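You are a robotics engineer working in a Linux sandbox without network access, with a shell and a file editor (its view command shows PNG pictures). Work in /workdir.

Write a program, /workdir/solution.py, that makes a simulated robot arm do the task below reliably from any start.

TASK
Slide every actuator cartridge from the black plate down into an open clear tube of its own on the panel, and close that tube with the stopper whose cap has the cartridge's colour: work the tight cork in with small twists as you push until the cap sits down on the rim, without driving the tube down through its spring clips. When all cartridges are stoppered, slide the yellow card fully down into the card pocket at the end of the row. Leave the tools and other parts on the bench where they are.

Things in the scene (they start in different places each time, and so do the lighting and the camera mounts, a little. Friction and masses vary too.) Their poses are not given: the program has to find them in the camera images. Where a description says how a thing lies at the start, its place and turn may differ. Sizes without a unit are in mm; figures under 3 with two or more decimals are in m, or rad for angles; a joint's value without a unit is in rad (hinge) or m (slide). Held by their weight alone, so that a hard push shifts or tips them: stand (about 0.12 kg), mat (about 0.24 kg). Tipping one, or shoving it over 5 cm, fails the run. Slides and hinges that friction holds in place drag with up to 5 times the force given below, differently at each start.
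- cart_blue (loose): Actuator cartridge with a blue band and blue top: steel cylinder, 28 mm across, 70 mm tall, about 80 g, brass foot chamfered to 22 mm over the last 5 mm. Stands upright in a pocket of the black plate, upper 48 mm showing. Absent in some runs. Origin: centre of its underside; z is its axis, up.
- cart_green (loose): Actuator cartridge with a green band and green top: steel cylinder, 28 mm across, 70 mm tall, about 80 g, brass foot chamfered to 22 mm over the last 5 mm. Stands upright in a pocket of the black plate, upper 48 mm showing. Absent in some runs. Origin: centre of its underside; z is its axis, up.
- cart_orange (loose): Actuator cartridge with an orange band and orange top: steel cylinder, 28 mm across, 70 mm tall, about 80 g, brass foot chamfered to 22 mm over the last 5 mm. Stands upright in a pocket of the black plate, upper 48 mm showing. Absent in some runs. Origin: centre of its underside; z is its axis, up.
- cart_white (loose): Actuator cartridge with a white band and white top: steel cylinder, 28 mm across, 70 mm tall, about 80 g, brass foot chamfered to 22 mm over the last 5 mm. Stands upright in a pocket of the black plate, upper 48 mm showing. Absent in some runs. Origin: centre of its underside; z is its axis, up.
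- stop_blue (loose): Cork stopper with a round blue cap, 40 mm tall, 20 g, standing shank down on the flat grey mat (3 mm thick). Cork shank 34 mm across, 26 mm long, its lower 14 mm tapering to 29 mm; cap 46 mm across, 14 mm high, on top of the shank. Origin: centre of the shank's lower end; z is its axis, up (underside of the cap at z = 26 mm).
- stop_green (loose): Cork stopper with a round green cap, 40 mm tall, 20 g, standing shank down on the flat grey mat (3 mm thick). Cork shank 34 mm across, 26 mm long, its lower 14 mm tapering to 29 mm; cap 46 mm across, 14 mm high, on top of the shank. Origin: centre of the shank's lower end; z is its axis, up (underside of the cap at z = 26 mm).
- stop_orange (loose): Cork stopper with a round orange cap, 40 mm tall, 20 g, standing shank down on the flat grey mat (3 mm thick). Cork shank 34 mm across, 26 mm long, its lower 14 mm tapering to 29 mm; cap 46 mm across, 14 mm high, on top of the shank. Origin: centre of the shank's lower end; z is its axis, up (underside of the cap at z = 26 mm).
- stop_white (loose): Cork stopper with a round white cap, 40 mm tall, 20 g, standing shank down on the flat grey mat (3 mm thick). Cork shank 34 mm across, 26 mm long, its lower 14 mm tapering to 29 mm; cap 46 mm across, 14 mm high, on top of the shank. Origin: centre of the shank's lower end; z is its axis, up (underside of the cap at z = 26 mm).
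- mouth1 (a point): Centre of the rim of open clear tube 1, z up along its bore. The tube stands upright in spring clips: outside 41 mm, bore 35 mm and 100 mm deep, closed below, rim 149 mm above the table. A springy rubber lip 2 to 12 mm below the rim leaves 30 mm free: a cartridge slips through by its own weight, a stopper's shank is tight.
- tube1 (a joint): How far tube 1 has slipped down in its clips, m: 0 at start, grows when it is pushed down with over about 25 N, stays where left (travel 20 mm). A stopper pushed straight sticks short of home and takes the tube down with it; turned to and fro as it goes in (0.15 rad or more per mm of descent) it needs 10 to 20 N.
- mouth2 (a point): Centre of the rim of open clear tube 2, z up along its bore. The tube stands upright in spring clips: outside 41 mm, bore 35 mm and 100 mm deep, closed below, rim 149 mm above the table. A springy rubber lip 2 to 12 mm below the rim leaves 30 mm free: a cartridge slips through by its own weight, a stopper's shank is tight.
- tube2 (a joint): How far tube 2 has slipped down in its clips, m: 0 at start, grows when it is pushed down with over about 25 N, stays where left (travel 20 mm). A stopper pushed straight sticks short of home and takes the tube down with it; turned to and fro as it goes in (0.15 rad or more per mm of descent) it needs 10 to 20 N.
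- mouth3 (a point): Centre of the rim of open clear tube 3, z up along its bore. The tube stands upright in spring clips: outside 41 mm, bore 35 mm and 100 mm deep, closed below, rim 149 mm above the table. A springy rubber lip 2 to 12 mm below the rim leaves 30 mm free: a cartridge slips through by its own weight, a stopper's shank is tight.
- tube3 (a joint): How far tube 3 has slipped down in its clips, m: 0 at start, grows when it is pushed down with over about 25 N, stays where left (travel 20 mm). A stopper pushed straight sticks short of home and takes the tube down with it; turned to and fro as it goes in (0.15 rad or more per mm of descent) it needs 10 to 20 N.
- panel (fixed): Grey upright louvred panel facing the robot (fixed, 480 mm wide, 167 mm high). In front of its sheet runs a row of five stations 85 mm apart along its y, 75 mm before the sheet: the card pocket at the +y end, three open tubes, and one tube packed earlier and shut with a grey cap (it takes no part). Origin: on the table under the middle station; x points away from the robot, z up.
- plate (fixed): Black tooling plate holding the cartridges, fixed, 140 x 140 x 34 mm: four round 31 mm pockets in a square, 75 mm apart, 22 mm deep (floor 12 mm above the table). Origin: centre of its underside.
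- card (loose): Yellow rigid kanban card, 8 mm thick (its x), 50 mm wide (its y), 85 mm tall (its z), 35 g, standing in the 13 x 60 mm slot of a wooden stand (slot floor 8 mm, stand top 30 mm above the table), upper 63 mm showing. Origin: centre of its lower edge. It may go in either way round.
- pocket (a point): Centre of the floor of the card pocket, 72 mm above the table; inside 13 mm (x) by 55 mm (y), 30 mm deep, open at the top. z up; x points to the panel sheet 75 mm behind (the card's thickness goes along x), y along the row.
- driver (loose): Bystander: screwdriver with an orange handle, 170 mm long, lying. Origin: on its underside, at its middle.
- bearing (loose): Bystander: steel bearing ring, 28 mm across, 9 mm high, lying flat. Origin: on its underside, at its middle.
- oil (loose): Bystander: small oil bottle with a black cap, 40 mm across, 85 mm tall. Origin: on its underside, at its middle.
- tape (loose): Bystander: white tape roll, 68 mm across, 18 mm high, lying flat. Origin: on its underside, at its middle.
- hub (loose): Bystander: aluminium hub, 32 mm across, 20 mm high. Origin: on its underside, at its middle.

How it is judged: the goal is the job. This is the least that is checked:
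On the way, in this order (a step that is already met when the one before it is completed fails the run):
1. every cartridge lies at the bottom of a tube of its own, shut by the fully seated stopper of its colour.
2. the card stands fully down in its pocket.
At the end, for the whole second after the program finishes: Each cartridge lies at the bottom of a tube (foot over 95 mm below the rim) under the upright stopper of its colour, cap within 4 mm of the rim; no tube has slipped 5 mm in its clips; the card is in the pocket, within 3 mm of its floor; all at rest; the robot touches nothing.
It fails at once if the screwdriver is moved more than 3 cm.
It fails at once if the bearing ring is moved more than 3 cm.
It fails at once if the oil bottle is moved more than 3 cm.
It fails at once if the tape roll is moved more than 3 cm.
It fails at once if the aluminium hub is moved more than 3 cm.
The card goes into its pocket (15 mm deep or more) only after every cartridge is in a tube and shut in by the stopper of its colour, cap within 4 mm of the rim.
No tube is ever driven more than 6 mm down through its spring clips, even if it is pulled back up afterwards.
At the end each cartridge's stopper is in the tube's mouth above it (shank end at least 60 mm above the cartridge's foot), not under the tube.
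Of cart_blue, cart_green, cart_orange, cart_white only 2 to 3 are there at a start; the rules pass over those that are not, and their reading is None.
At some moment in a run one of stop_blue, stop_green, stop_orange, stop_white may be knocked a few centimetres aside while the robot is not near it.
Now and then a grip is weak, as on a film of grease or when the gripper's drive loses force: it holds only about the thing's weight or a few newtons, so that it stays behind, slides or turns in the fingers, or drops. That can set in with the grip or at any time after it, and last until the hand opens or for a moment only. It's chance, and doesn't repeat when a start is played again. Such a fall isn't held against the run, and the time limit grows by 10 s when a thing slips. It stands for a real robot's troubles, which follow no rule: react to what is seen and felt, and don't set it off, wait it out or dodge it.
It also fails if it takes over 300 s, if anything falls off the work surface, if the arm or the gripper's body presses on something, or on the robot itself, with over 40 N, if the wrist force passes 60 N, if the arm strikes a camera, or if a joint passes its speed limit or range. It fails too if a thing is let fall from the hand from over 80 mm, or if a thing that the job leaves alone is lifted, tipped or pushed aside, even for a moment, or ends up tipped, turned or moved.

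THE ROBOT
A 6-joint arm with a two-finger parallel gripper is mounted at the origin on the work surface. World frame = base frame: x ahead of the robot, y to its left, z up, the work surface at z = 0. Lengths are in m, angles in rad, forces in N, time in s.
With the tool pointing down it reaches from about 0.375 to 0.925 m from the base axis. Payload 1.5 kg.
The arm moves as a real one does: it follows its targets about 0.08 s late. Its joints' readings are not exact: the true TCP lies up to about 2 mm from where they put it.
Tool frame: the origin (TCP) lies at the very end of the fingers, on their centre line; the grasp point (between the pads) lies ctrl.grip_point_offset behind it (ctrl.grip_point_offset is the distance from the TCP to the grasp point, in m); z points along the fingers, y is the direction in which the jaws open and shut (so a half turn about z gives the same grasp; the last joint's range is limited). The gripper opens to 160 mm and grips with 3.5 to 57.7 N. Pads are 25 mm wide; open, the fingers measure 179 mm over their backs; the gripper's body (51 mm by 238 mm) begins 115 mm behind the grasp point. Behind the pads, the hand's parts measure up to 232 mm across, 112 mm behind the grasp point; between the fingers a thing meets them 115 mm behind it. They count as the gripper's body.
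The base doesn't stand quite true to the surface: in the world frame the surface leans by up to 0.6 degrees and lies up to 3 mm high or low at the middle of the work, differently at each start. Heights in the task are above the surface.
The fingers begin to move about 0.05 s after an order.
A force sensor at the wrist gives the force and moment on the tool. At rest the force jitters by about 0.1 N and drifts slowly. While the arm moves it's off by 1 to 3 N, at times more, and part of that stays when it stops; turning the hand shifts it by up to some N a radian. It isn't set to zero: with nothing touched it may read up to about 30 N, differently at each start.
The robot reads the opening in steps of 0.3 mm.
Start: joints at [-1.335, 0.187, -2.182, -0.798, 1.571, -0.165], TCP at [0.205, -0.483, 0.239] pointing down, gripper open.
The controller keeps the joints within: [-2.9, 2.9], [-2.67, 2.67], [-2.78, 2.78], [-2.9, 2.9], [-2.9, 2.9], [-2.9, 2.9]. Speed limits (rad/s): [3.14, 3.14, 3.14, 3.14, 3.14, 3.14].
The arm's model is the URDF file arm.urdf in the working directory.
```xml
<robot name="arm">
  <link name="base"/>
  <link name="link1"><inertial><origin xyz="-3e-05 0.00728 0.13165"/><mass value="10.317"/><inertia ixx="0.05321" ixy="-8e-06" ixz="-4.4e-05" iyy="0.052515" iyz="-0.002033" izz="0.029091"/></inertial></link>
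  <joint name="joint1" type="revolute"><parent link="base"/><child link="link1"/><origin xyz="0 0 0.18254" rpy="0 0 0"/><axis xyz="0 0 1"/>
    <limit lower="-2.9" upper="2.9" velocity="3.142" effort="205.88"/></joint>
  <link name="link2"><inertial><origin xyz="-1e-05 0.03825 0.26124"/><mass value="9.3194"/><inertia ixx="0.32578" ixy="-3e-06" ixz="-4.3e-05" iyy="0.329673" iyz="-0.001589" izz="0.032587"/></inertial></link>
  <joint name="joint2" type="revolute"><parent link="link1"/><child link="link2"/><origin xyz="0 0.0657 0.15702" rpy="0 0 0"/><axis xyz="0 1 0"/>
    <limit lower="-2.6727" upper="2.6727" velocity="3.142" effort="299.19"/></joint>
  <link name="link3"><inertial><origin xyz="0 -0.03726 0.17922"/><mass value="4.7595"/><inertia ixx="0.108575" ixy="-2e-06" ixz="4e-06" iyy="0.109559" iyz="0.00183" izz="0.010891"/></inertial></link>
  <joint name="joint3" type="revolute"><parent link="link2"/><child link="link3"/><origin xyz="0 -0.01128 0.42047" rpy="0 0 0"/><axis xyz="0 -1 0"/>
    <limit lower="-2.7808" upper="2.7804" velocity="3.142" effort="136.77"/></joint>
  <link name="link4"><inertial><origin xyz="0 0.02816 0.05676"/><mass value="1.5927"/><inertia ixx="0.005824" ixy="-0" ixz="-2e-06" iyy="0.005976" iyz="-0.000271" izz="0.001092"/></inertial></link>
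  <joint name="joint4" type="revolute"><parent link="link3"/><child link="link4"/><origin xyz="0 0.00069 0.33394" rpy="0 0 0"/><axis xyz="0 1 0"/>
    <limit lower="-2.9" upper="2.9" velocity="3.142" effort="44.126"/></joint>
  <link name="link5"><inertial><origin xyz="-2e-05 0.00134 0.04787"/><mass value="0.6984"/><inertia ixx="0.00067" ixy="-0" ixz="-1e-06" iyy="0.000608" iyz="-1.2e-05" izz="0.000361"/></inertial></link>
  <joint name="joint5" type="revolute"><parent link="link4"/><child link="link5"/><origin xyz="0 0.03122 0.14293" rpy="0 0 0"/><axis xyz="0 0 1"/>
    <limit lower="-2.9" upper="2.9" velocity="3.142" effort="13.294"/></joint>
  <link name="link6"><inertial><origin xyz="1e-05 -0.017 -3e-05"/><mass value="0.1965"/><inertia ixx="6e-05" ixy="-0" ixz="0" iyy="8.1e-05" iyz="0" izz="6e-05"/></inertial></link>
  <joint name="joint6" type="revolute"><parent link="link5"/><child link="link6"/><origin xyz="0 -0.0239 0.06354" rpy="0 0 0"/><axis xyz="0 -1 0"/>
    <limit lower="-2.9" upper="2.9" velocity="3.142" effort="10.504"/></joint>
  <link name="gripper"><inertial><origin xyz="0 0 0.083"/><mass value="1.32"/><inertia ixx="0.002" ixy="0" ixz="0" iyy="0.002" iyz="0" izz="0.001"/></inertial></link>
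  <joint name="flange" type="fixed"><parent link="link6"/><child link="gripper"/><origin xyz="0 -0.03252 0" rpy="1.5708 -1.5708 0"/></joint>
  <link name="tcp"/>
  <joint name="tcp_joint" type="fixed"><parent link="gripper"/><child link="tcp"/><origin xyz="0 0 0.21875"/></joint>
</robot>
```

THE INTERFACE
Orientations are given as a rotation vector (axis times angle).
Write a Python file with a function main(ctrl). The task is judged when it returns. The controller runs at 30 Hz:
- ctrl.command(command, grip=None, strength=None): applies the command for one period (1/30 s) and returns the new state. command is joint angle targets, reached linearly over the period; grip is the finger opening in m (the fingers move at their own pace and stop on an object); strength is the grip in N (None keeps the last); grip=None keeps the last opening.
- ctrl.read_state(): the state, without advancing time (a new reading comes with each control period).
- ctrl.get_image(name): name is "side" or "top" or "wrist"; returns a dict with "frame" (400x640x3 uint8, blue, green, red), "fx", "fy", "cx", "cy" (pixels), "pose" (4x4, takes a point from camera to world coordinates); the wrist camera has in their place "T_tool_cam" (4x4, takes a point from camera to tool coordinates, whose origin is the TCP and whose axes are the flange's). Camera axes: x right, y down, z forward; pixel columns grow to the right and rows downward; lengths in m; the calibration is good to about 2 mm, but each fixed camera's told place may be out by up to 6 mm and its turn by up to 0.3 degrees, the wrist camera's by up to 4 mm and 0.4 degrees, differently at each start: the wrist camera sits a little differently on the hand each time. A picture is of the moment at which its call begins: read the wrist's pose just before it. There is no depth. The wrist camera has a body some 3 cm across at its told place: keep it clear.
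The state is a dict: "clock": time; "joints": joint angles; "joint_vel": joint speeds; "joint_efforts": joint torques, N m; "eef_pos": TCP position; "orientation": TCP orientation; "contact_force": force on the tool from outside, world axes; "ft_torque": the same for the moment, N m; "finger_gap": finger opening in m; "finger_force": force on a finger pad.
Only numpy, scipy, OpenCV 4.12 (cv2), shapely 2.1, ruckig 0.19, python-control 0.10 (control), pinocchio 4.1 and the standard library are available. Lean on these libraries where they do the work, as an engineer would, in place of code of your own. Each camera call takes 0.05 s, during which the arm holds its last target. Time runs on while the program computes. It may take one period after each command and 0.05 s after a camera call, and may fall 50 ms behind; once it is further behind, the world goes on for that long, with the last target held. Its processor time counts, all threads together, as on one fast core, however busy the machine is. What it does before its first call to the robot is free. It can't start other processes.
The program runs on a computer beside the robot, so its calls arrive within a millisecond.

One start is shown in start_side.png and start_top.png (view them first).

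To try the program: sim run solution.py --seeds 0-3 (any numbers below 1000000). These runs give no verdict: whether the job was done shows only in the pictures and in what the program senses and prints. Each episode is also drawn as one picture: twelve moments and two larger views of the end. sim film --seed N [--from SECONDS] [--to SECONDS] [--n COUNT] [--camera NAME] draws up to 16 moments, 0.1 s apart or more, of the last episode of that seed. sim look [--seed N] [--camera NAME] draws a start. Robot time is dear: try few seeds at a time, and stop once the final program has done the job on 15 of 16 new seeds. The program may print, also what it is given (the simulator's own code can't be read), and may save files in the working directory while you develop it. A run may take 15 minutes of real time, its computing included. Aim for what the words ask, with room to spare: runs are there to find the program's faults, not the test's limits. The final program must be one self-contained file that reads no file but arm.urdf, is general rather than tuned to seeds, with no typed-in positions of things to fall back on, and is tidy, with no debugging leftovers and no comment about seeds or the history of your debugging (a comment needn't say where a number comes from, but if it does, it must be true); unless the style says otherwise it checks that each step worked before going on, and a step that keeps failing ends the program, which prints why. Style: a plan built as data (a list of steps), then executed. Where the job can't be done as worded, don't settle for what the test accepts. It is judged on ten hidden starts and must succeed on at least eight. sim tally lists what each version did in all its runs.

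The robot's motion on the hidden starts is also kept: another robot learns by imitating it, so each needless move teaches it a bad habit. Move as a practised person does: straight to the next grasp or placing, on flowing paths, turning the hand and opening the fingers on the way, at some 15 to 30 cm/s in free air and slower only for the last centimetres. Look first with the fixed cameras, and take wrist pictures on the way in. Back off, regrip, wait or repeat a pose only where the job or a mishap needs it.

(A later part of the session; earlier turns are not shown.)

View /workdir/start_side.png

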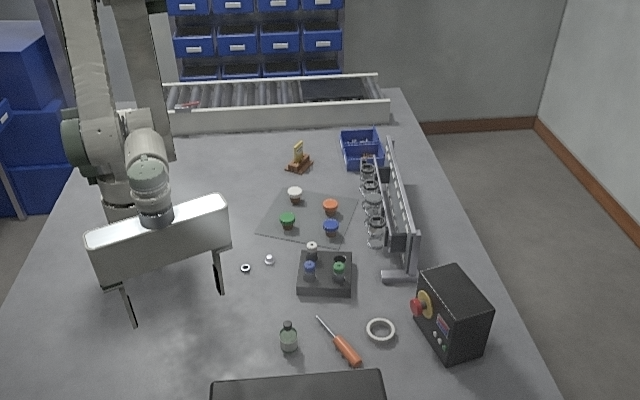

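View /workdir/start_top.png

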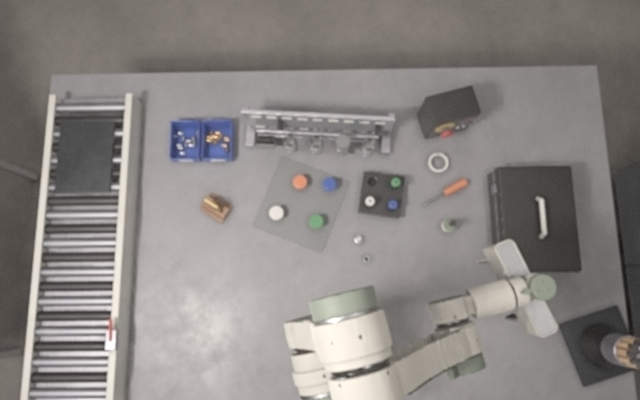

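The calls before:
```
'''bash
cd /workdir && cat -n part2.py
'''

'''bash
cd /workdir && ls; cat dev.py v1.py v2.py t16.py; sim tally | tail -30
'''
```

```text
     1	
     2	
     3	# -------------------------------------------------------------------- motion
     4	
     5	TRAVEL_SPEED, CLIMB_SPEED, ENTRY_SPEED, TURN_SPEED = 0.26, 0.18, 0.07, 1.5
     6	MIN_REACH = 0.39
     7	MAX_TRIM = np.array([0.012, 0.012, 0, 0.04, 0.04, 0])
     8	BENCH_CLUTTER_Z = 0.095     # the tallest things in front of the panel
     9	UP = np.array([0, 0, 1.0, 0, 0])
    10	
    11	
    12	def hand_rotation(yaw, lean):
    13	    """Fingers down, tool x (the camera's side) at yaw, the body leaning back from it."""
    14	    return Rotation.from_euler("ZYX", (yaw, -lean, np.pi)).as_matrix()
    15	
    16	
    17	class Stroke:
    18	    """A jerk-limited displacement (x, y, z, yaw, lean) from rest to rest.
    19	    Strokes that overlap in time add up to a flowing path."""
    20	
    21	    def __init__(self, shift, speed, bulge=0.0):
    22	        self.shift, self.bulge, self.start = np.array(shift, float), bulge, 0.0
    23	        scale = max(np.linalg.norm(self.shift[:3]), np.linalg.norm(self.shift[3:]) * speed / TURN_SPEED, 1e-6)
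    24	        limits, self.profile = InputParameter(1), Trajectory(1)
    25	        limits.target_position = [1.0]
    26	        limits.max_velocity, limits.max_acceleration, limits.max_jerk = ([v / scale] for v in (speed, 0.9, 4.5))
    27	        Ruckig(1).calculate(limits, self.profile)
    28	        self.duration = self.profile.duration
    29	
    30	    @property
    31	    def end(self):
    32	        return self.start + self.duration
    33	
    34	    def at(self, time):
    35	        s = self.profile.at_time(min(max(time - self.start, 0), self.duration))[0][0]
    36	        return self.shift * s + self.bulge * 4 * s * (1 - s)
    37	
    38	    def sampled(self):
    39	        times = np.linspace(0, self.duration, 40)
    40	        return times, np.array([self.at(self.start + t) for t in times])
    41	
    42	
    43	class Arm:
    44	    """Plays strokes on the robot.  Poses are (x, y, z, yaw, lean) of the fingertips."""
    45	
    46	    def __init__(self, ctrl):
    47	        self.ctrl = ctrl
    48	        self.model = pin.buildModelFromUrdf("arm.urdf")
    49	        self.data, self.tcp = self.model.createData(), self.model.getFrameId("tcp")
    50	        self.state = ctrl.read_state()
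    51	        self.joints = self.state["joints"].copy()
    52	        x_axis = self.tool[:3, 0]
    53	        self.base = np.r_[self.tool[:3, 3], np.arctan2(x_axis[1], x_axis[0]), np.arcsin(x_axis[2])]
    54	        self.time, self.strokes = 0.0, []
    55	        self.opening, self.strength, self.held_width = None, None, None
    56	        self.force_zero = self.state["contact_force"]
    57	        self.recent = deque([self.base], maxlen=4)      # the arm runs three periods late
    58	        self.trim = np.zeros(6)
    59	
    60	    @property
    61	    def tool(self):
    62	        return transform(self.state["eef_pos"], self.state["orientation"])
    63	
    64	    @property
    65	    def force(self):
    66	        return self.state["contact_force"] - self.force_zero
    67	
    68	    @property
    69	    def pose(self):
    70	        return self.base + sum(stroke.at(self.time) for stroke in self.strokes)
    71	
    72	    @property
    73	    def goal(self):
    74	        return self.base + sum(stroke.shift for stroke in self.strokes)
    75	
    76	    @property
    77	    def end(self):
    78	        return max([self.time] + [stroke.end for stroke in self.strokes])
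    79	
    80	    def solve(self, pose):
    81	        """Joint angles for a pose, by Newton steps from the present ones; None if out of range."""
    82	        target = pin.SE3(pin.exp3(self.trim[3:]) @ hand_rotation(*pose[3:]), pose[:3] + self.trim[:3])
    83	        q = self.joints
    84	        for _ in range(40):
    85	            pin.framesForwardKinematics(self.model, self.data, q)
    86	            error = pin.log6(self.data.oMf[self.tcp].actInv(target)).vector
    87	            if np.abs(error).max() < 1e-6:
    88	                return q if np.all(np.abs(q) < self.model.upperPositionLimit - 0.03) else None
    89	            step = np.linalg.solve(pin.computeFrameJacobian(self.model, self.data, q, self.tcp), error)
    90	            q = q + step * min(1, 0.3 / np.abs(step).max())
    91	        return None
    92	
    93	    def update_trim(self):
    94	        """The joints give under load and friction.  While the hand is not travelling,
    95	        integrate away the sideways shift and the tilt this causes; leave it soft along z."""
    96	        self.recent.append(self.pose)
    97	        due, tool = self.recent[0], self.tool
    98	        if np.linalg.norm((self.recent[-1] - due)[:2]) > 0.002:
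    99	            self.trim *= 0.85
   100	            return
   101	        tilt = np.cross(tool[:3, 2], hand_rotation(*due[3:])[:, 2])
   102	        self.trim += 4.0 * DT * np.r_[due[:2] - tool[:2, 3], 0, tilt[:2], 0]
   103	        self.trim = np.clip(self.trim, -MAX_TRIM, MAX_TRIM)
   104	
   105	    def tick(self):
   106	        self.time += DT
   107	        self.update_trim()
   108	        joints = self.solve(self.pose)
   109	        if joints is None:
   110	            self.halt()
   111	            raise Mishap("the path is out of the arm's range")
   112	        self.joints = self.joints + np.clip(joints - self.joints, -2.7 * DT, 2.7 * DT)
   113	        self.state = self.ctrl.command(self.joints, grip=self.opening, strength=self.strength)
   114	        self.base = self.base + sum(s.shift for s in self.strokes if s.end <= self.time)
   115	        self.strokes = [s for s in self.strokes if s.end > self.time]
   116	        if self.held_width and self.state["finger_gap"] < 0.6 * self.held_width:
   117	            self.held_width = None
   118	            raise Mishap("it slipped out of the fingers")
   119	
   120	    def add(self, stroke, start=0.0):
   121	        stroke.start = max(start, self.time)
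   122	        self.strokes.append(stroke)
   123	        return stroke
   124	
   125	    def run(self, until=None):
   126	        until = self.end if until is None else until
   127	        while self.time < until - 1e-6:
   128	            self.tick()
   129	
   130	    def wait(self, seconds):
   131	        self.run(self.time + seconds)
   132	
   133	    def halt(self):
   134	        self.base, self.strokes = self.pose, []
   135	
   136	    def brake(self):
   137	        """Give up the planned path and come smoothly to rest."""
   138	        before = self.base + sum(stroke.at(self.time - DT) for stroke in self.strokes)
   139	        self.halt()
   140	        step = self.base - before
   141	        for share in np.linspace(1, 0, 7)[1:]:
   142	            self.base = self.base + share * step
   143	            self.tick()
   144	
   145	    def ease_off(self):
   146	        """Stop pressing on what the hand touches, without moving it."""
   147	        self.halt()
   148	        lift, trim = self.tool[2, 3] - self.base[2], self.trim
   149	        for share in np.linspace(1, 0, 7)[1:]:
   150	            self.base, self.trim = self.base + UP * lift / 6, trim * share
   151	            self.tick()
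   152	
   153	    def run_until_touch(self, limit):
   154	        """Run the queued strokes; stop and return True if something pushes back from below."""
   155	        end = self.end + 0.07
   156	        while self.time < end:
   157	            self.tick()
   158	            if self.force[2] > limit:
   159	                self.halt()
   160	                self.base[2] = self.tool[2, 3]      # the target had run ahead of the hand
   161	                return True
   162	        return False
   163	
   164	    def feel_way_in(self):
   165	        """Press lightly, yield sideways and circle until the held part drops into its hole."""
   166	        start_z, centre = self.tool[2, 3], self.base.copy()
   167	        for tick in range(120):
   168	            force = self.force
   169	            centre[:2] += 6e-5 * (force[:2] - np.clip(force[:2], -1.5, 1.5))
   170	            centre[2] += np.clip(8e-5 * (force[2] - 4.5), -0.0005, 0.001)
   171	            radius, angle = 0.0045 * np.clip((tick - 8) / 80, 0, 1), 0.3 * tick
   172	            self.base = centre + radius * np.array([np.cos(angle), np.sin(angle), 0, 0, 0])
   173	            self.tick()
   174	            if self.tool[2, 3] < start_z - 0.003:
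   175	                return True
   176	        return False
   177	
   178	    def zero_force(self, ticks=3):
   179	        readings = []
   180	        for _ in range(ticks):
   181	            self.tick()
   182	            readings.append(self.state["contact_force"])
   183	        self.force_zero = np.mean(readings, axis=0)
   184	
   185	    def close_on(self, kind):
   186	        self.opening, self.strength = 0.0, kind.strength
   187	        for _ in range(30):
   188	            self.tick()
   189	            if self.state["finger_force"] > 0.6 * kind.strength or self.state["finger_gap"] < 0.5 * kind.width:
   190	                break
   191	        if abs(self.state["finger_gap"] - kind.width) > 0.003:
   192	            raise Mishap(f"the fingers closed to {self.state['finger_gap'] * 1000:.0f} mm")
   193	        self.held_width = kind.width
   194	
   195	    def release(self, opening):
   196	        self.opening, self.held_width = opening, None
   197	        for _ in range(20):
   198	            self.tick()
   199	            if self.state["finger_gap"] > opening - 0.004:
   200	                break
   201	
   202	    def travel(self, goal, exit_z, floor):
   203	        """Queue an up, across and down path to goal, its corners rounded as far as the
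   204	        height floor(points) allows.  The hand goes straight up as far as exit_z."""
   205	        start = self.goal
   206	        middle = (start + goal)[:2] / 2
   207	        bulge = np.r_[middle * max(MIN_REACH / np.linalg.norm(middle) - 1, 0), 0, 0, 0]
   208	        across = Stroke((goal - start) * (1 - UP), TRAVEL_SPEED, bulge)
   209	        times, path = across.sampled()
   210	        path = (start + path)[:, :2]
   211	        need = floor(path, exit_z + np.linalg.norm(path - start[:2], axis=1),
   212	                     goal[2] + np.linalg.norm(path - goal[:2], axis=1))
   213	        cruise = max(need.max(), start[2], goal[2])
   214	        up, down = Stroke(UP * (cruise - start[2]), CLIMB_SPEED), Stroke(UP * (goal[2] - cruise), CLIMB_SPEED)
   215	        up_times, rise = up.sampled()
   216	        down_times, fall = down.sampled()
   217	        self.add(up, self.end)
   218	        self.add(across, up.start + np.max(np.interp(need - start[2], rise[:, 2], up_times) - times))
   219	        self.add(down, max(up.end, across.start + np.max(times - np.interp(cruise - need, -fall[:, 2], down_times))))
   220	
   221	
   222	# ---------------------------------------------------------------------- the job
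   223	
   224	HOVER = 0.033               # height of the last look above what the hand then enters
   225	BODY_BEHIND_TIP = 0.123
   226	PUSH_LIMIT, SEAT_FORCE = 21.0, 17.0     # the clips give at about 25 N
   227	TWIST_ANGLE, TWIST_RATE, TWIST_PER_METRE = 0.25, 9.0, 190.0
   228	TIP_ANGLE, SHOULDER_BELOW_TOP = 0.10, 0.026
   229	ATTEMPTS = 4
   230	TW = [] #D
   231	
   232	
   233	def footprint(x0, x1, half_width, origin, yaw):
   234	    shape = affinity.rotate(box(x0, -half_width, x1, half_width), yaw, origin=(0, 0), use_radians=True)
   235	    return affinity.translate(shape, *origin)
   236	
   237	
   238	class Job:
   239	    """What is known of the bench, and the skills that the plan's steps name."""
   240	
   241	    def __init__(self, ctrl):
   242	        self.ctrl, self.arm = ctrl, Arm(ctrl)
   243	        top = self.fixed_view("top")
   244	        self.camera, agreement = calibrate_wrist_camera(ctrl.get_image("wrist"), self.arm.state["finger_gap"])
   245	        self.panel = find_panel(top)
   246	        self.open_stations = sorted(TUBE_STATIONS, key=lambda s: roughness(top, self.panel, s))[1:]
   247	        self.cartridges = find_cartridges(top)
   248	        self.stoppers = {part.colour: part for part in find_stoppers(top, self.cartridges)}
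   249	        self.card = find_card(top)
   250	        self.bottle = find_bottle(top)
   251	        if agreement < 0.5:
   252	            raise Mishap("the wrist camera does not show the finger pads")
   253	        if not self.cartridges or not self.card or any(c.colour not in self.stoppers for c in self.cartridges):
   254	            raise Mishap("the top camera does not show all the parts")
   255	        self.on_bench = [*self.cartridges, *self.stoppers.values(), self.card]
   256	        self.bench = Bench()
   257	        self.layout_checked = False
   258	        self.panel_eye = None               # where the wrist camera last saw the panel from
   259	        self.held, self.grasp_tool = None, None
   260	        self.exit_z = 0.0                   # fingertip height from which the hand may go sideways
   261	
   262	    @property
   263	    def grip(self):
   264	        """Top of the held part in the tool frame; the fingers have centred it between them."""
   265	        return apply(np.linalg.inv(self.grasp_tool), self.held.top) * (1, 0, 1)
   266	
   267	    def on_panel(self, station, z):
   268	        point = apply(placed(self.panel), (0, station, z))
   269	        level = self.bench.height(point) + z
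   270	        return np.r_[point[:2], level] if self.panel_eye is None else along_sight(point, self.panel_eye, level)
   271	
   272	    # Seeing
   273	
   274	    def fixed_view(self, name):
   275	        shot = self.ctrl.get_image(name)
   276	        return View(shot, shot["pose"])
   277	
   278	    def wrist_view(self, mask_load=True):
   279	        arm = self.arm
   280	        arm.state = self.ctrl.read_state()
   281	        view = View(self.ctrl.get_image("wrist"), arm.tool @ self.camera)
   282	        half = arm.state["finger_gap"] / 2
   283	        blocks = [((-0.013, 0.013), (s * half, s * (half + 0.013)), (-0.12, 0.0)) for s in (-1, 1)]
   284	        blocks.append(((-0.03, 0.03), (-0.12, 0.12), (-0.13, -0.11)))
   285	        if self.held and mask_load:
   286	            reach = (CARD_WIDTH if self.held.kind is CARD else self.held.kind.width) / 2 + 0.002
   287	            blocks.append(((-reach, reach), (-half, half), self.grip[2] + np.array([0, self.held.kind.height])))
   288	        corners = [view.project(apply(arm.tool, list(itertools.product(*block)))) for block in blocks]
   289	        view.hidden = unary_union([MultiPoint(uv).convex_hull for uv in corners])
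   290	        return view
   291	
   292	    def record(self, view, part, pose):
   293	        if part.eye is not None and np.linalg.norm(pose[:3] - part.top) > 0.008:
   294	            part.moved = True
   295	        part.top, part.yaw, part.eye = pose[:3], pose[3], view.eye
< truncated lines 296-372 >
...w.visible(top_outline(view, STOPPER, top[:3]), top)
   373	        pose, _ = view.search(outline, top, (Z, 0.012, 0.001))
   374	        pose, agreement = view.fit(outline, placed, pose, (0.0003, 0.001, 0.004, 1e-6))
   375	        print(" carried", (pose - top) * 1e3, round(agreement, 2)) #D
   376	        if agreement < 0.4:
   377	            raise Mishap("it has turned in the fingers")
   378	        if abs(pose[2] - top[2]) > 0.002:
   379	            self.grasp_tool[2, 3] -= pose[2] - top[2]
   380	
   381	    # Moving about
   382	
   383	    def near_panel(self, points, margin=0.035):
   384	        local = apply(np.linalg.inv(placed(self.panel)), np.c_[points, np.zeros(len(points))])
   385	        return (local[:, 0] > -CAP_RADIUS - margin) & (abs(local[:, 1]) < SHEET_RAIL[2] + margin)
   386	
   387	    def clear_z(self, top):
   388	        """Height above which things may move sideways over a part's top."""
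   389	        return max(top[2], (self.panel[2] + RIM_Z + CAP_HEIGHT) * self.near_panel([top[:2]])[0])
   390	
   391	    def approach(self, goal, hover_z, hang, look, opening=None):
   392	        """Travel to above goal, with a part hanging this far below the fingertips, and start
   393	        down.  look() is called as the hand slows and returns a better goal."""
   394	        def floor(path, from_start, from_goal):
   395	            zone = self.near_panel(path)
   396	            bench = np.minimum(np.minimum(from_start, from_goal), BENCH_CLUTTER_Z + hang + 0.015)
   397	            panel = np.full(len(path), PANEL_TOP_Z + hang + 0.015)
   398	            for end, slope in ((0, from_start), (-1, from_goal)):
   399	                if zone[end]:
   400	                    panel = np.minimum(panel, slope)
   401	            return np.where(zone, panel, bench)
   402	
   403	        arm = self.arm
   404	        arm.travel(goal + UP * (hover_z - goal[2]), self.exit_z, floor)
   405	        self.exit_z, arrival = 0.0, arm.end
   406	        arm.add(Stroke(goal - arm.goal, ENTRY_SPEED), arrival - 0.22)
   407	        arm.run((arm.time + arrival) / 2 - 0.15)
   408	        arm.opening = opening or arm.opening
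   409	        arm.run(arrival - 0.03)
   410	        better = look()
   411	        if np.linalg.norm((better - goal)[:2]) > 0.010 or np.abs(better - goal)[3:].max() > 0.15:
   412	            arm.brake()
   413	            shift = arm.add(Stroke((better - arm.goal) * (1 - UP), TRAVEL_SPEED))
   414	            arm.add(Stroke(better - arm.goal, ENTRY_SPEED), shift.end - 0.25)
   415	        else:
   416	            arm.add(Stroke(better - goal, ENTRY_SPEED))
   417	
   418	    def lower_in(self, limit):
   419	        """Finish the descent that is under way, easing past anything that resists it."""
   420	        arm, goal_z = self.arm, self.arm.goal[2]
   421	        arm.zero_force()
   422	        for _ in range(3):
   423	            if not arm.run_until_touch(limit):
   424	                return
   425	            print(" touch", (arm.tool[2, 3] - goal_z) * 1e3, arm.force) #D
   426	            if not arm.feel_way_in():
   427	                break
   428	            arm.add(Stroke(UP * min(goal_z - arm.goal[2], 0), ENTRY_SPEED / 2))
   429	        raise Mishap("it does not go in")
   430	
   431	    def choose_grasp(self, part):
   432	        """The hand pose for a part that leaves the fingers and the body the most room."""
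   433	        kind = part.kind
   434	        tip = part.top - (0, 0, kind.bite)
   435	        if kind is CARD:
   436	            nearest = self.panel[3] + np.pi / 2
   437	            yaws = [nearest + wrap(part.yaw - nearest, np.pi)]
   438	        else:
   439	            yaws = self.panel[3] + np.arange(-1.4, 1.5, 0.2)
   440	        low = [Point(p.top[:2]).buffer(CARD_WIDTH if p.kind is CARD else p.kind.width / 2, 4)
   441	               for p in self.on_bench if p is not part and p.top[2] > tip[2] - 0.005]
   442	        tubes = [Point(self.on_panel(s, RIM_Z)[:2]).buffer(CAP_RADIUS, 4) for s in TUBE_STATIONS]
   443	        rack = footprint(-0.012, SHEET_RAIL[1], SHEET_RAIL[2], self.panel[:2], self.panel[3])
   444	        tall = unary_union([*tubes, rack])
   445	        low = unary_union([*low, tall, Point(self.bottle[:2]).buffer(BOTTLE_RADIUS, 4)])
   446	        options = []
   447	        for yaw, lean in itertools.product(yaws, (0.0, 0.1, 0.2, 0.3)):
   448	            room = footprint(-0.013, 0.013, kind.opening / 2 + 0.012, tip[:2], yaw).distance(low)
   449	            if tip[2] + BODY_BEHIND_TIP < PANEL_TOP_Z + 0.008:
   450	                back = BODY_BEHIND_TIP * np.sin(lean)
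   451	                room = min(room, footprint(-0.026 - back, 0.026 - back, 0.12, tip[:2], yaw).distance(tall))
   452	            cost = 400 * max(0.008 - room, 0) + 0.5 * abs(yaw - self.panel[3]) + 4 * lean
   453	            options.append((cost, yaw, lean))
   454	        _, yaw, lean = min(options)
   455	        offset = self.ctrl.grip_point_offset
   456	        return np.r_[tip + (0, 0, offset) + hand_rotation(yaw, lean)[:, 2] * offset, yaw, lean]
   457	
   458	    def holding_at(self, top, yaw):
   459	        """The hand pose that puts the held part's top at a point."""
   460	        lean = self.arm.goal[4]
   461	        return np.r_[top - hand_rotation(yaw, lean) @ self.grip, yaw, lean]
   462	
   463	    def carry(self, station, mouth_z, depth, yaw, look):
   464	        """Bring the held part over a station and lower its foot this deep into the mouth."""
   465	        def goal():
   466	            return self.holding_at(self.on_panel(station, mouth_z) + (0, 0, kind.height - depth), yaw)
   467	
   468	        def better_goal():
   469	            look()
   470	            return goal()
   471	
   472	        kind = self.held.kind
   473	        self.approach(goal(), goal()[2] + depth + HOVER, kind.height - kind.bite, better_goal)
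   474	        self.lower_in(4.0)
   475	
   476	    def take_hold(self, part):
   477	        self.arm.close_on(part.kind)
   478	        self.held, self.grasp_tool = part, self.arm.tool
   479	
   480	    def let_go(self, opening):
   481	        self.held = None
   482	        self.arm.release(opening)
   483	
   484	    def work_cork_in(self, seat):
   485	        """Push the held stopper down with small twists until it goes no further.
   486	        It is tipped a little on the way, so that its shoulder passes the pads of the
   487	        lip one by one: all at once they take as much force as the clips can hold."""
   488	        arm = self.arm
   489	        yaw, lean = arm.pose[3:]
   490	        shoulder = self.grip + hand_rotation(yaw, lean).T @ (0, 0, -SHOULDER_BELOW_TOP)
   491	        aim = arm.pose[:3] + hand_rotation(yaw, lean) @ shoulder
   492	        twist, tip, depths, pushes = 0.0, 0.0, [], []
   493	        for tick in range(1, 450):
   494	            depth = SHANK_LENGTH + seat[2] - SHOULDER_BELOW_TOP - apply(arm.tool, shoulder)[2]
   495	            force = arm.force
   496	            depths.append(depth)
   497	            pushes.append(force[2])
   498	            past_lip = max(depths) > 0.021
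   499	            wanted = 0.0 if past_lip else TIP_ANGLE * np.clip((depth - 0.004) / 0.007, 0, 1)
   500	            tip += np.clip(wanted - tip, -0.006, 0.006)
   501	            turn = TWIST_ANGLE * min(tick / 5, 1) * np.sin(TWIST_RATE * tick * DT) - twist
   502	            twist += turn
   503	            limit = SEAT_FORCE if depth > SHANK_LENGTH - 0.002 else PUSH_LIMIT
   504	            aim[2] -= abs(turn) / TWIST_PER_METRE * np.clip((limit - force[2]) / 4, -1, 1)
   505	            aim[:2] += 3e-5 * (force[:2] - np.clip(force[:2], -1.5, 1.5))
   506	            arm.base = np.r_[aim - hand_rotation(yaw + twist, lean - tip) @ shoulder, yaw + twist, lean - tip]
   507	            arm.tick()
   508	            if tick % 10 == 0: TW.append((round(depth * 1e3, 1), *force.round().astype(int).tolist())) #D
   509	            patience = 10 if past_lip else 45
   510	            stalled = tick > patience and depth - depths[-patience] < 0.0003 and force[2] > limit - 4
   511	            sliding = depth > 0.018 and tick > 20 and max(pushes[-20:]) < 5.0
   512	            if stalled and (tip == 0 or not past_lip) or sliding or depth > SHANK_LENGTH + 0.005:
   513	                break
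   514	        print(" depth", round(depth * 1e3, 1), "max", round(max(pushes)), "xy", (apply(arm.tool, shoulder) - seat)[:2] * 1e3, " ".join(str(tuple(map(float, t))).replace(".0", "").replace(" ", "") for t in TW[::2])); TW.clear() #D
   515	        arm.ease_off()
   516	
   517	    # Skills
   518	
   519	    def pick(self, part):
   520	        def look():
   521	            if not self.survey(self.wrist_view(), part):
   522	                raise Mishap("it is not where it was")
   523	            return self.choose_grasp(part)
   524	
   525	        arm, kind = self.arm, part.kind
   526	        self.approach(self.choose_grasp(part), self.clear_z(part.top) + HOVER, 0.0, look, kind.opening)
   527	        arm.run()
   528	        self.exit_z = self.clear_z(part.top) + 0.005
   529	        view = self.wrist_view()
   530	        pose = fit_top(view, kind, np.r_[part.top, part.yaw], 0.002)
   531	        print(" close", None if pose is None else (pose[:3] - part.top) * 1e3, arm.pose[3:] - (self.panel[3], 0)) #D
   532	        if pose is not None:
   533	            self.record(view, part, pose)
   534	        self.take_hold(part)
   535	        if self.near_panel([part.top[:2]])[0]:
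   536	            self.exit_z += kind.height - kind.bite
   537	        else:
   538	            self.exit_z = arm.pose[2] + (0.008 if kind is STOPPER else 0.027)
   539	
   540	    def slide_into_tube(self, part, station):
   541	        def look():
   542	            view = self.wrist_view()
   543	            self.survey(view)
   544	            self.measure_station(view, station)
   545	            return view
   546	
   547	        self.carry(station, RIM_Z, part.kind.height - part.kind.bite - 0.006, self.panel[3], look)
   548	        self.let_go(STOPPER.opening)
   549	        self.exit_z = self.arm.pose[2] + 0.005
   550	        if not self.holds_cartridge(look(), station):
   551	            raise Mishap("it is not at the bottom of the tube")
   552	
   553	    def twist_into_tube(self, part, station):
   554	        arm = self.arm
   555	        self.carry(station, RIM_Z, 0.002, self.panel[3], self.check_grip)
   556	        seat = self.on_panel(station, RIM_Z) + (0, 0, CAP_HEIGHT)
   557	        for _ in range(ATTEMPTS):
   558	            self.work_cork_in(seat)
   559	            self.let_go(STOPPER.opening)
   560	            self.exit_z = arm.pose[2] + 0.03
   561	            part.top = self.cap_top(seat)
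   562	            if part.top[2] - seat[2] < 0.004:
   563	                self.exit_z = part.top[2] + 0.003
   564	                self.open_stations.remove(station)
   565	                return
   566	            print(f"The {part} stands {(part.top[2] - seat[2]) * 1000:.0f} mm proud; gripping it afresh.")
   567	            arm.add(Stroke(np.r_[part.top - (0, 0, STOPPER.bite), self.panel[3], 0] - arm.goal, ENTRY_SPEED))
   568	            arm.run()
   569	            arm.zero_force()
   570	            self.take_hold(part)
   571	        raise Mishap("its cap does not come down to the rim")
   572	
   573	    def slide_into_pocket(self, part, station):
   574	        arm, depth = self.arm, POCKET_TOP_Z - POCKET_FLOOR_Z
   575	        self.carry(station, POCKET_TOP_Z, depth - 0.005, self.panel[3] + np.pi / 2,
   576	                   lambda: self.measure_station(self.wrist_view(), station))
   577	        arm.add(Stroke(UP * -0.010, 0.018))
   578	        touch = arm.run_until_touch(3.0)
   579	        home = self.on_panel(station, POCKET_TOP_Z) + (0, 0, CARD.height - depth)
   580	        print("card", touch, (apply(arm.tool, self.grip) - home) * 1e3, arm.force) #D
   581	        arm.ease_off()
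   582	        self.let_go(CARD.opening)
   583	        self.exit_z = home[2] + 0.01
   584	        pose = locate(self.wrist_view(), Part(CARD, part.colour, home, arm.pose[3]), 0.02)
   585	        print(" card seen", None if pose is None else (pose[:3] - home) * 1e3) #D
   586	
   587	    def recover(self, part):
   588	        arm = self.arm
   589	        arm.brake()
   590	        if not arm.held_width:
   591	            self.let_go(part.kind.opening)
   592	            self.exit_z = self.clear_z(part.top) + 0.005
   593	
   594	    def withdraw(self):
   595	        self.arm.add(Stroke(UP * 0.07, CLIMB_SPEED))
   596	        self.arm.run()
   597	
   598	
   599	# --------------------------------------------------------------------- the plan
   600	
   601	class Step(NamedTuple):
   602	    """Fetch a part and put it into a station with the given skill."""
   603	    part: Part
   604	    skill: Callable
   605	    station: float
   606	
   607	
   608	def build_plan(job):
   609	    """Each cartridge followed by its stopper, in the shortest order; the card last."""
   610	    def steps_for(cartridges, stations):
   611	        steps = []
   612	        for cartridge, station in zip(cartridges, stations):
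   613	            steps += [Step(cartridge, Job.slide_into_tube, station),
   614	                      Step(job.stoppers[cartridge.colour], Job.twist_into_tube, station)]
   615	        return steps + [Step(job.card, Job.slide_into_pocket, POCKET_STATION)]
   616	
   617	    def length(steps):
   618	        stops = [p[:2] for step in steps for p in (step.part.top, job.on_panel(step.station, RIM_Z))]
   619	        return np.linalg.norm(np.diff([job.arm.pose[:2], *stops], axis=0), axis=1).sum()
   620	
   621	    return min((steps_for(cartridges, stations)
   622	                for cartridges in itertools.permutations(job.cartridges)
   623	                for stations in itertools.permutations(job.open_stations, len(cartridges))), key=length)
   624	
   625	
   626	def execute(job, step):
   627	    for attempt in range(1, ATTEMPTS + 1):
   628	        try:
   629	            if attempt > 1:
   630	                job.recover(step.part)
   631	            if not job.arm.held_width:
   632	                job.pick(step.part)
   633	            step.skill(job, step.part, step.station)
   634	            job.on_bench.remove(step.part)
   635	            return
   636	        except Mishap as mishap:
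   637	            print(f"The {step.part}, attempt {attempt}: {mishap}.")
   638	    raise Mishap(f"the {step.part} could not be put in place")
   639	
   640	
   641	def main(ctrl):
   642	    try:
   643	        job = Job(ctrl)
   644	        for step in build_plan(job):
   645	            execute(job, step)
   646	        job.withdraw()
   647	        print("Done: every cartridge is stoppered and the card is in its pocket.")
   648	    except Mishap as mishap:
   649	        print(f"Stopped: {mishap}.")
```

```text
arm.urdf
cal.pkl
data
dev.py
exp.py
m.png
m2.png
m3.png
mk.sh
part1.py
part2.py
per.py
pics
probe.py
probe0.py
probe_side.png
probe_top.png
probe_wrist.png
rec.py
runs
solution.py
start_side.png
start_top.png
t1.py
t10.py
t11.py
t12.py
t13.py
t14.py
t15.py
t16.py
t17.py
t2.py
t3.py
t4.py
t5.py
t6.py
t7.py
t8.py
t9.py
trial.py
v1.py
v2.py
import numpy as np, cv2, pickle, glob
from scipy.spatial.transform import Rotation as Ro
np.set_printoptions(precision=4,suppress=True,linewidth=200)
def toolT(s):
    T=np.eye(4); T[:3,:3]=Ro.from_rotvec(s['orientation']).as_matrix(); T[:3,3]=s['eef_pos']; return T
def pose(o,C=np.eye(4)): return o['pose'] if 'pose' in o else toolT(o['state'])@o['T_tool_cam']@C
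def proj(o,P,T=None):
    T=pose(o) if T is None else T
    c=(np.asarray(P)-T[:3,3])@T[:3,:3]; return np.stack([o['fx']*c[...,0]/c[...,2]+o['cx'],o['fy']*c[...,1]/c[...,2]+o['cy']],-1)
def back(o,uv,z,T=None):
    T=pose(o) if T is None else T
    d=T[:3,:3]@[(uv[0]-o['cx'])/o['fx'],(uv[1]-o['cy'])/o['fy'],1]; return T[:3,3]+d*(z-T[2,3])/d[2]
def rect(o,c,z,hx,hy,res,yaw=0,T=None):
    a,b=np.meshgrid(np.arange(hx,-hx,-res),np.arange(hy,-hy,-res),indexing='ij')
    P=np.stack([c[0]+a*np.cos(yaw)-b*np.sin(yaw),c[1]+a*np.sin(yaw)+b*np.cos(yaw),a*0+z],-1)
    return cv2.remap(o['frame'],proj(o,P,T).astype('f4'),None,cv2.INTER_CUBIC)
def load(f): return pickle.load(open(f,'rb'))[0]
import sys,pickle,cv2,numpy as np
S,log=pickle.load(open(f'runs/{sys.argv[1]}.pkl','rb'))
ii=[int(a) for a in sys.argv[2:]] or range(len(S))
ims=[cv2.resize(S[i]['frame'],None,fx=1.25,fy=1.25) if len(ii)<9 else S[i]['frame'][:,60:593].copy() for i in ii]
for i,m in zip(ii,ims): cv2.putText(m,f"{i} {S[i]['state']['clock']:.1f}",(5,20),0,.6,(0,0,255),2)
n=2 if len(ii)<9 else 3
while len(ims)%n: ims.append(ims[0]*0)
cv2.imwrite('m.png',np.vstack([np.hstack(ims[i:i+n]) for i in range(0,len(ims),n)]))
import sys,pickle,cv2,numpy as np
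np.set_printoptions(precision=1,suppress=True,linewidth=200)
S,log=pickle.load(open(f'runs/{sys.argv[1]}.pkl','rb')); a,b=map(float,sys.argv[2:4]); k=int(sys.argv[4]) if len(sys.argv)>4 else 1
f0=None
for q,g,s in log[::k]:
    if a<=s['clock']<=b:
        f0=s['contact_force'] if f0 is None else f0
        print(f"{s['clock']:.2f}",s['eef_pos']*1e3,s['contact_force']-f0,f"gap {s['finger_gap']*1e3:.1f} {s['finger_force']:.0f}")
from trial import *
import trial
from dev import load,glob,toolT
import pickle,types
np.set_printoptions(precision=1,suppress=True,linewidth=200)
def top_outline(view, kind, top):
    if kind is CARD: return card_outline()
    if kind is STOPPER: ol=circle(np.array([0,0,-.0005]),.0227,48); h=.0125
    else: ol=circle(np.array([0,0,-.001]),.014,32); h=.018
    facing = ol.points*(1,1,0) @ (view.pose[:3, 3] - top) > (kind.width/2) ** 2
    for p in ol[:2]: p[facing,2]-=h
    return ol if kind is STOPPER else ol+circle(np.zeros(3),.004,20)
trial.top_outline=top_outline
E=[]
for k in (199657,207869,203651,212713,233562,205939):
    L,log=pickle.load(open(f'runs/{k}.pkl','rb')); v=View(L[0],L[0]['pose']); p0=find_panel(v); C,_=calibrate_wrist_camera(L[1],L[1]['state']['finger_gap'])
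    cs=find_cartridges(v); parts=cs+find_stoppers(v,cs); W=lambda i:View(L[i],toolT(L[i]['state'])@C)
    rays={id(p):[] for p in parts}; plane=np.zeros(3); last={}
    for i in range(1,len(L)):
        w=W(i); s=L[i]['state']; J=types.SimpleNamespace(arm=types.SimpleNamespace(state=s,tool=toolT(s),held_width=s['finger_force']>5),grip=np.array([0,0,-.024])); n=0
        for p in parts:
            p.top[2]=p.kind.top_z+plane@[1,p.top[0]-.5,p.top[1]]
            ol=circle(np.zeros(3),p.kind.width/2+.002,12)
            if len(Job.unhidden(J,w,ol,np.r_[p.top,0]).sign)<12: continue
            q=replace(p)
            if not rays[id(p)]:
                if not locate(w,q,.02): continue
            else:
                r=fit_top(w,q,q.top,.004)
                if r is None: continue
                q.top=r[:3]
            p.top=q.top; d=q.top-w.pose[:3,3]; d/=d[2]; rays[id(p)].append(np.r_[(q.top+d*(p.kind.top_z-q.top[2]))[:2],d[:2]]); n+=1
        R=[np.array(r) for r in rays.values() if len(r)>1]
        def f(x):
            res=[x/[.002,.006,.006]]
            for r in R:
                h=x@[1,r[0,0]-.5,r[0,1]]; q=r[:,:2]+r[:,2:]*h; res.append((q-q.mean(0)).ravel()/.0006)
            return np.concatenate(res)
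        o=least_squares(f,plane,loss='soft_l1',x_scale=.003); plane=o.x
        ins=s['finger_gap']>.06 and abs(s['eef_pos'][2]-.15)<.012 and s['eef_pos'][0]>p0[0]-.06
        cl=s['finger_gap']>.06 and s['eef_pos'][2]<.04; line=''
        H=lambda q:plane@[1,q[0]-.5,q[1]]*1e3
        if cl or (s['finger_gap']>.045 and s['eef_pos'][2]<.07):
            P=min(parts,key=lambda p:np.linalg.norm(p.top[:2]-s['eef_pos'][:2])); r=fit_top(w,P,np.r_[s['eef_pos'][:2],P.top[2]],.005,.006); parts.remove(P)
            if r is not None: line=f'{P} radius {(r[2]-P.kind.top_z)*1e3:.1f} plane {H(r):.1f}'; last['g']=r[:3]; last['T']=toolT(s); last['e']=w.pose[:3,3]; last['h']=H(r); last['k']=P.kind
        if ins and last.get('k') is STOPPER:
            T=toolT(log[L[i]['tick']-12][2]); g=apply(np.linalg.inv(last['T']),last['g']); t=apply(T,g); r=fit_top(w,parts[-1],t,.004,.006)
            dz=(.043+last['h']/1e3-last['g'][2])
            line=f'   rim: radius {(r[2]-.163)*1e3:.1f} plane {H(r):.1f} touch(radius) {(t[2]-.163)*1e3:.1f} touch(plane) {(t[2]+dz-.163)*1e3:.1f}'
        if line: print(k,i,n,plane*1e3,round(o.fun[3:].std()*.6,2) if R else 0,line)
version 1, probe.py: 1 runs, on seeds 0; peak wrist force 0 N, highest fall 0 mm, largest shift of a thing to be left alone 0 mm
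version 2, probe.py: 4 runs, on seeds 1-4; peak wrist force 8 N, highest fall 0 mm, largest shift of a thing to be left alone 0 mm
version 3, probe0.py: 24 runs, on seeds 10-33; peak wrist force 0 N, highest fall 0 mm, largest shift of a thing to be left alone 0 mm
version 4, probe.py: 3 runs, on seeds 5-7; peak wrist force 8 N, highest fall 0 mm, largest shift of a thing to be left alone 0 mm
version 5, trial.py: 1 runs, on seeds 2; peak wrist force 18 N, highest fall 0 mm, largest shift of a thing to be left alone 0 mm
version 6, trial.py: 1 runs, on seeds 2; peak wrist force 22 N, highest fall 37 mm, largest shift of a thing to be left alone 0 mm
version 7, trial.py: 1 runs, on seeds 2; peak wrist force 22 N, highest fall 47 mm, largest shift of a thing to be left alone 1 mm
version 8, exp.py: 1 runs, on seeds 2; peak wrist force 31 N, highest fall 40 mm, largest shift of a thing to be left alone 0 mm
version 9, exp.py: 1 runs, on seeds 2; peak wrist force 36 N, highest fall 47 mm, largest shift of a thing to be left alone 0 mm
version 10, trial.py: 6 runs, on seeds 10-15; peak wrist force 37 N, highest fall 48 mm, largest shift of a thing to be left alone 2 mm
version 11, trial.py: 6 runs, on seeds 11-12,15-18; peak wrist force 26 N, highest fall 44 mm, largest shift of a thing to be left alone 1 mm
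version 12, trial.py: 4 runs, on seeds 17-20; peak wrist force 23 N, highest fall 44 mm, largest shift of a thing to be left alone 0 mm
The program as it stands hasn't run.
```

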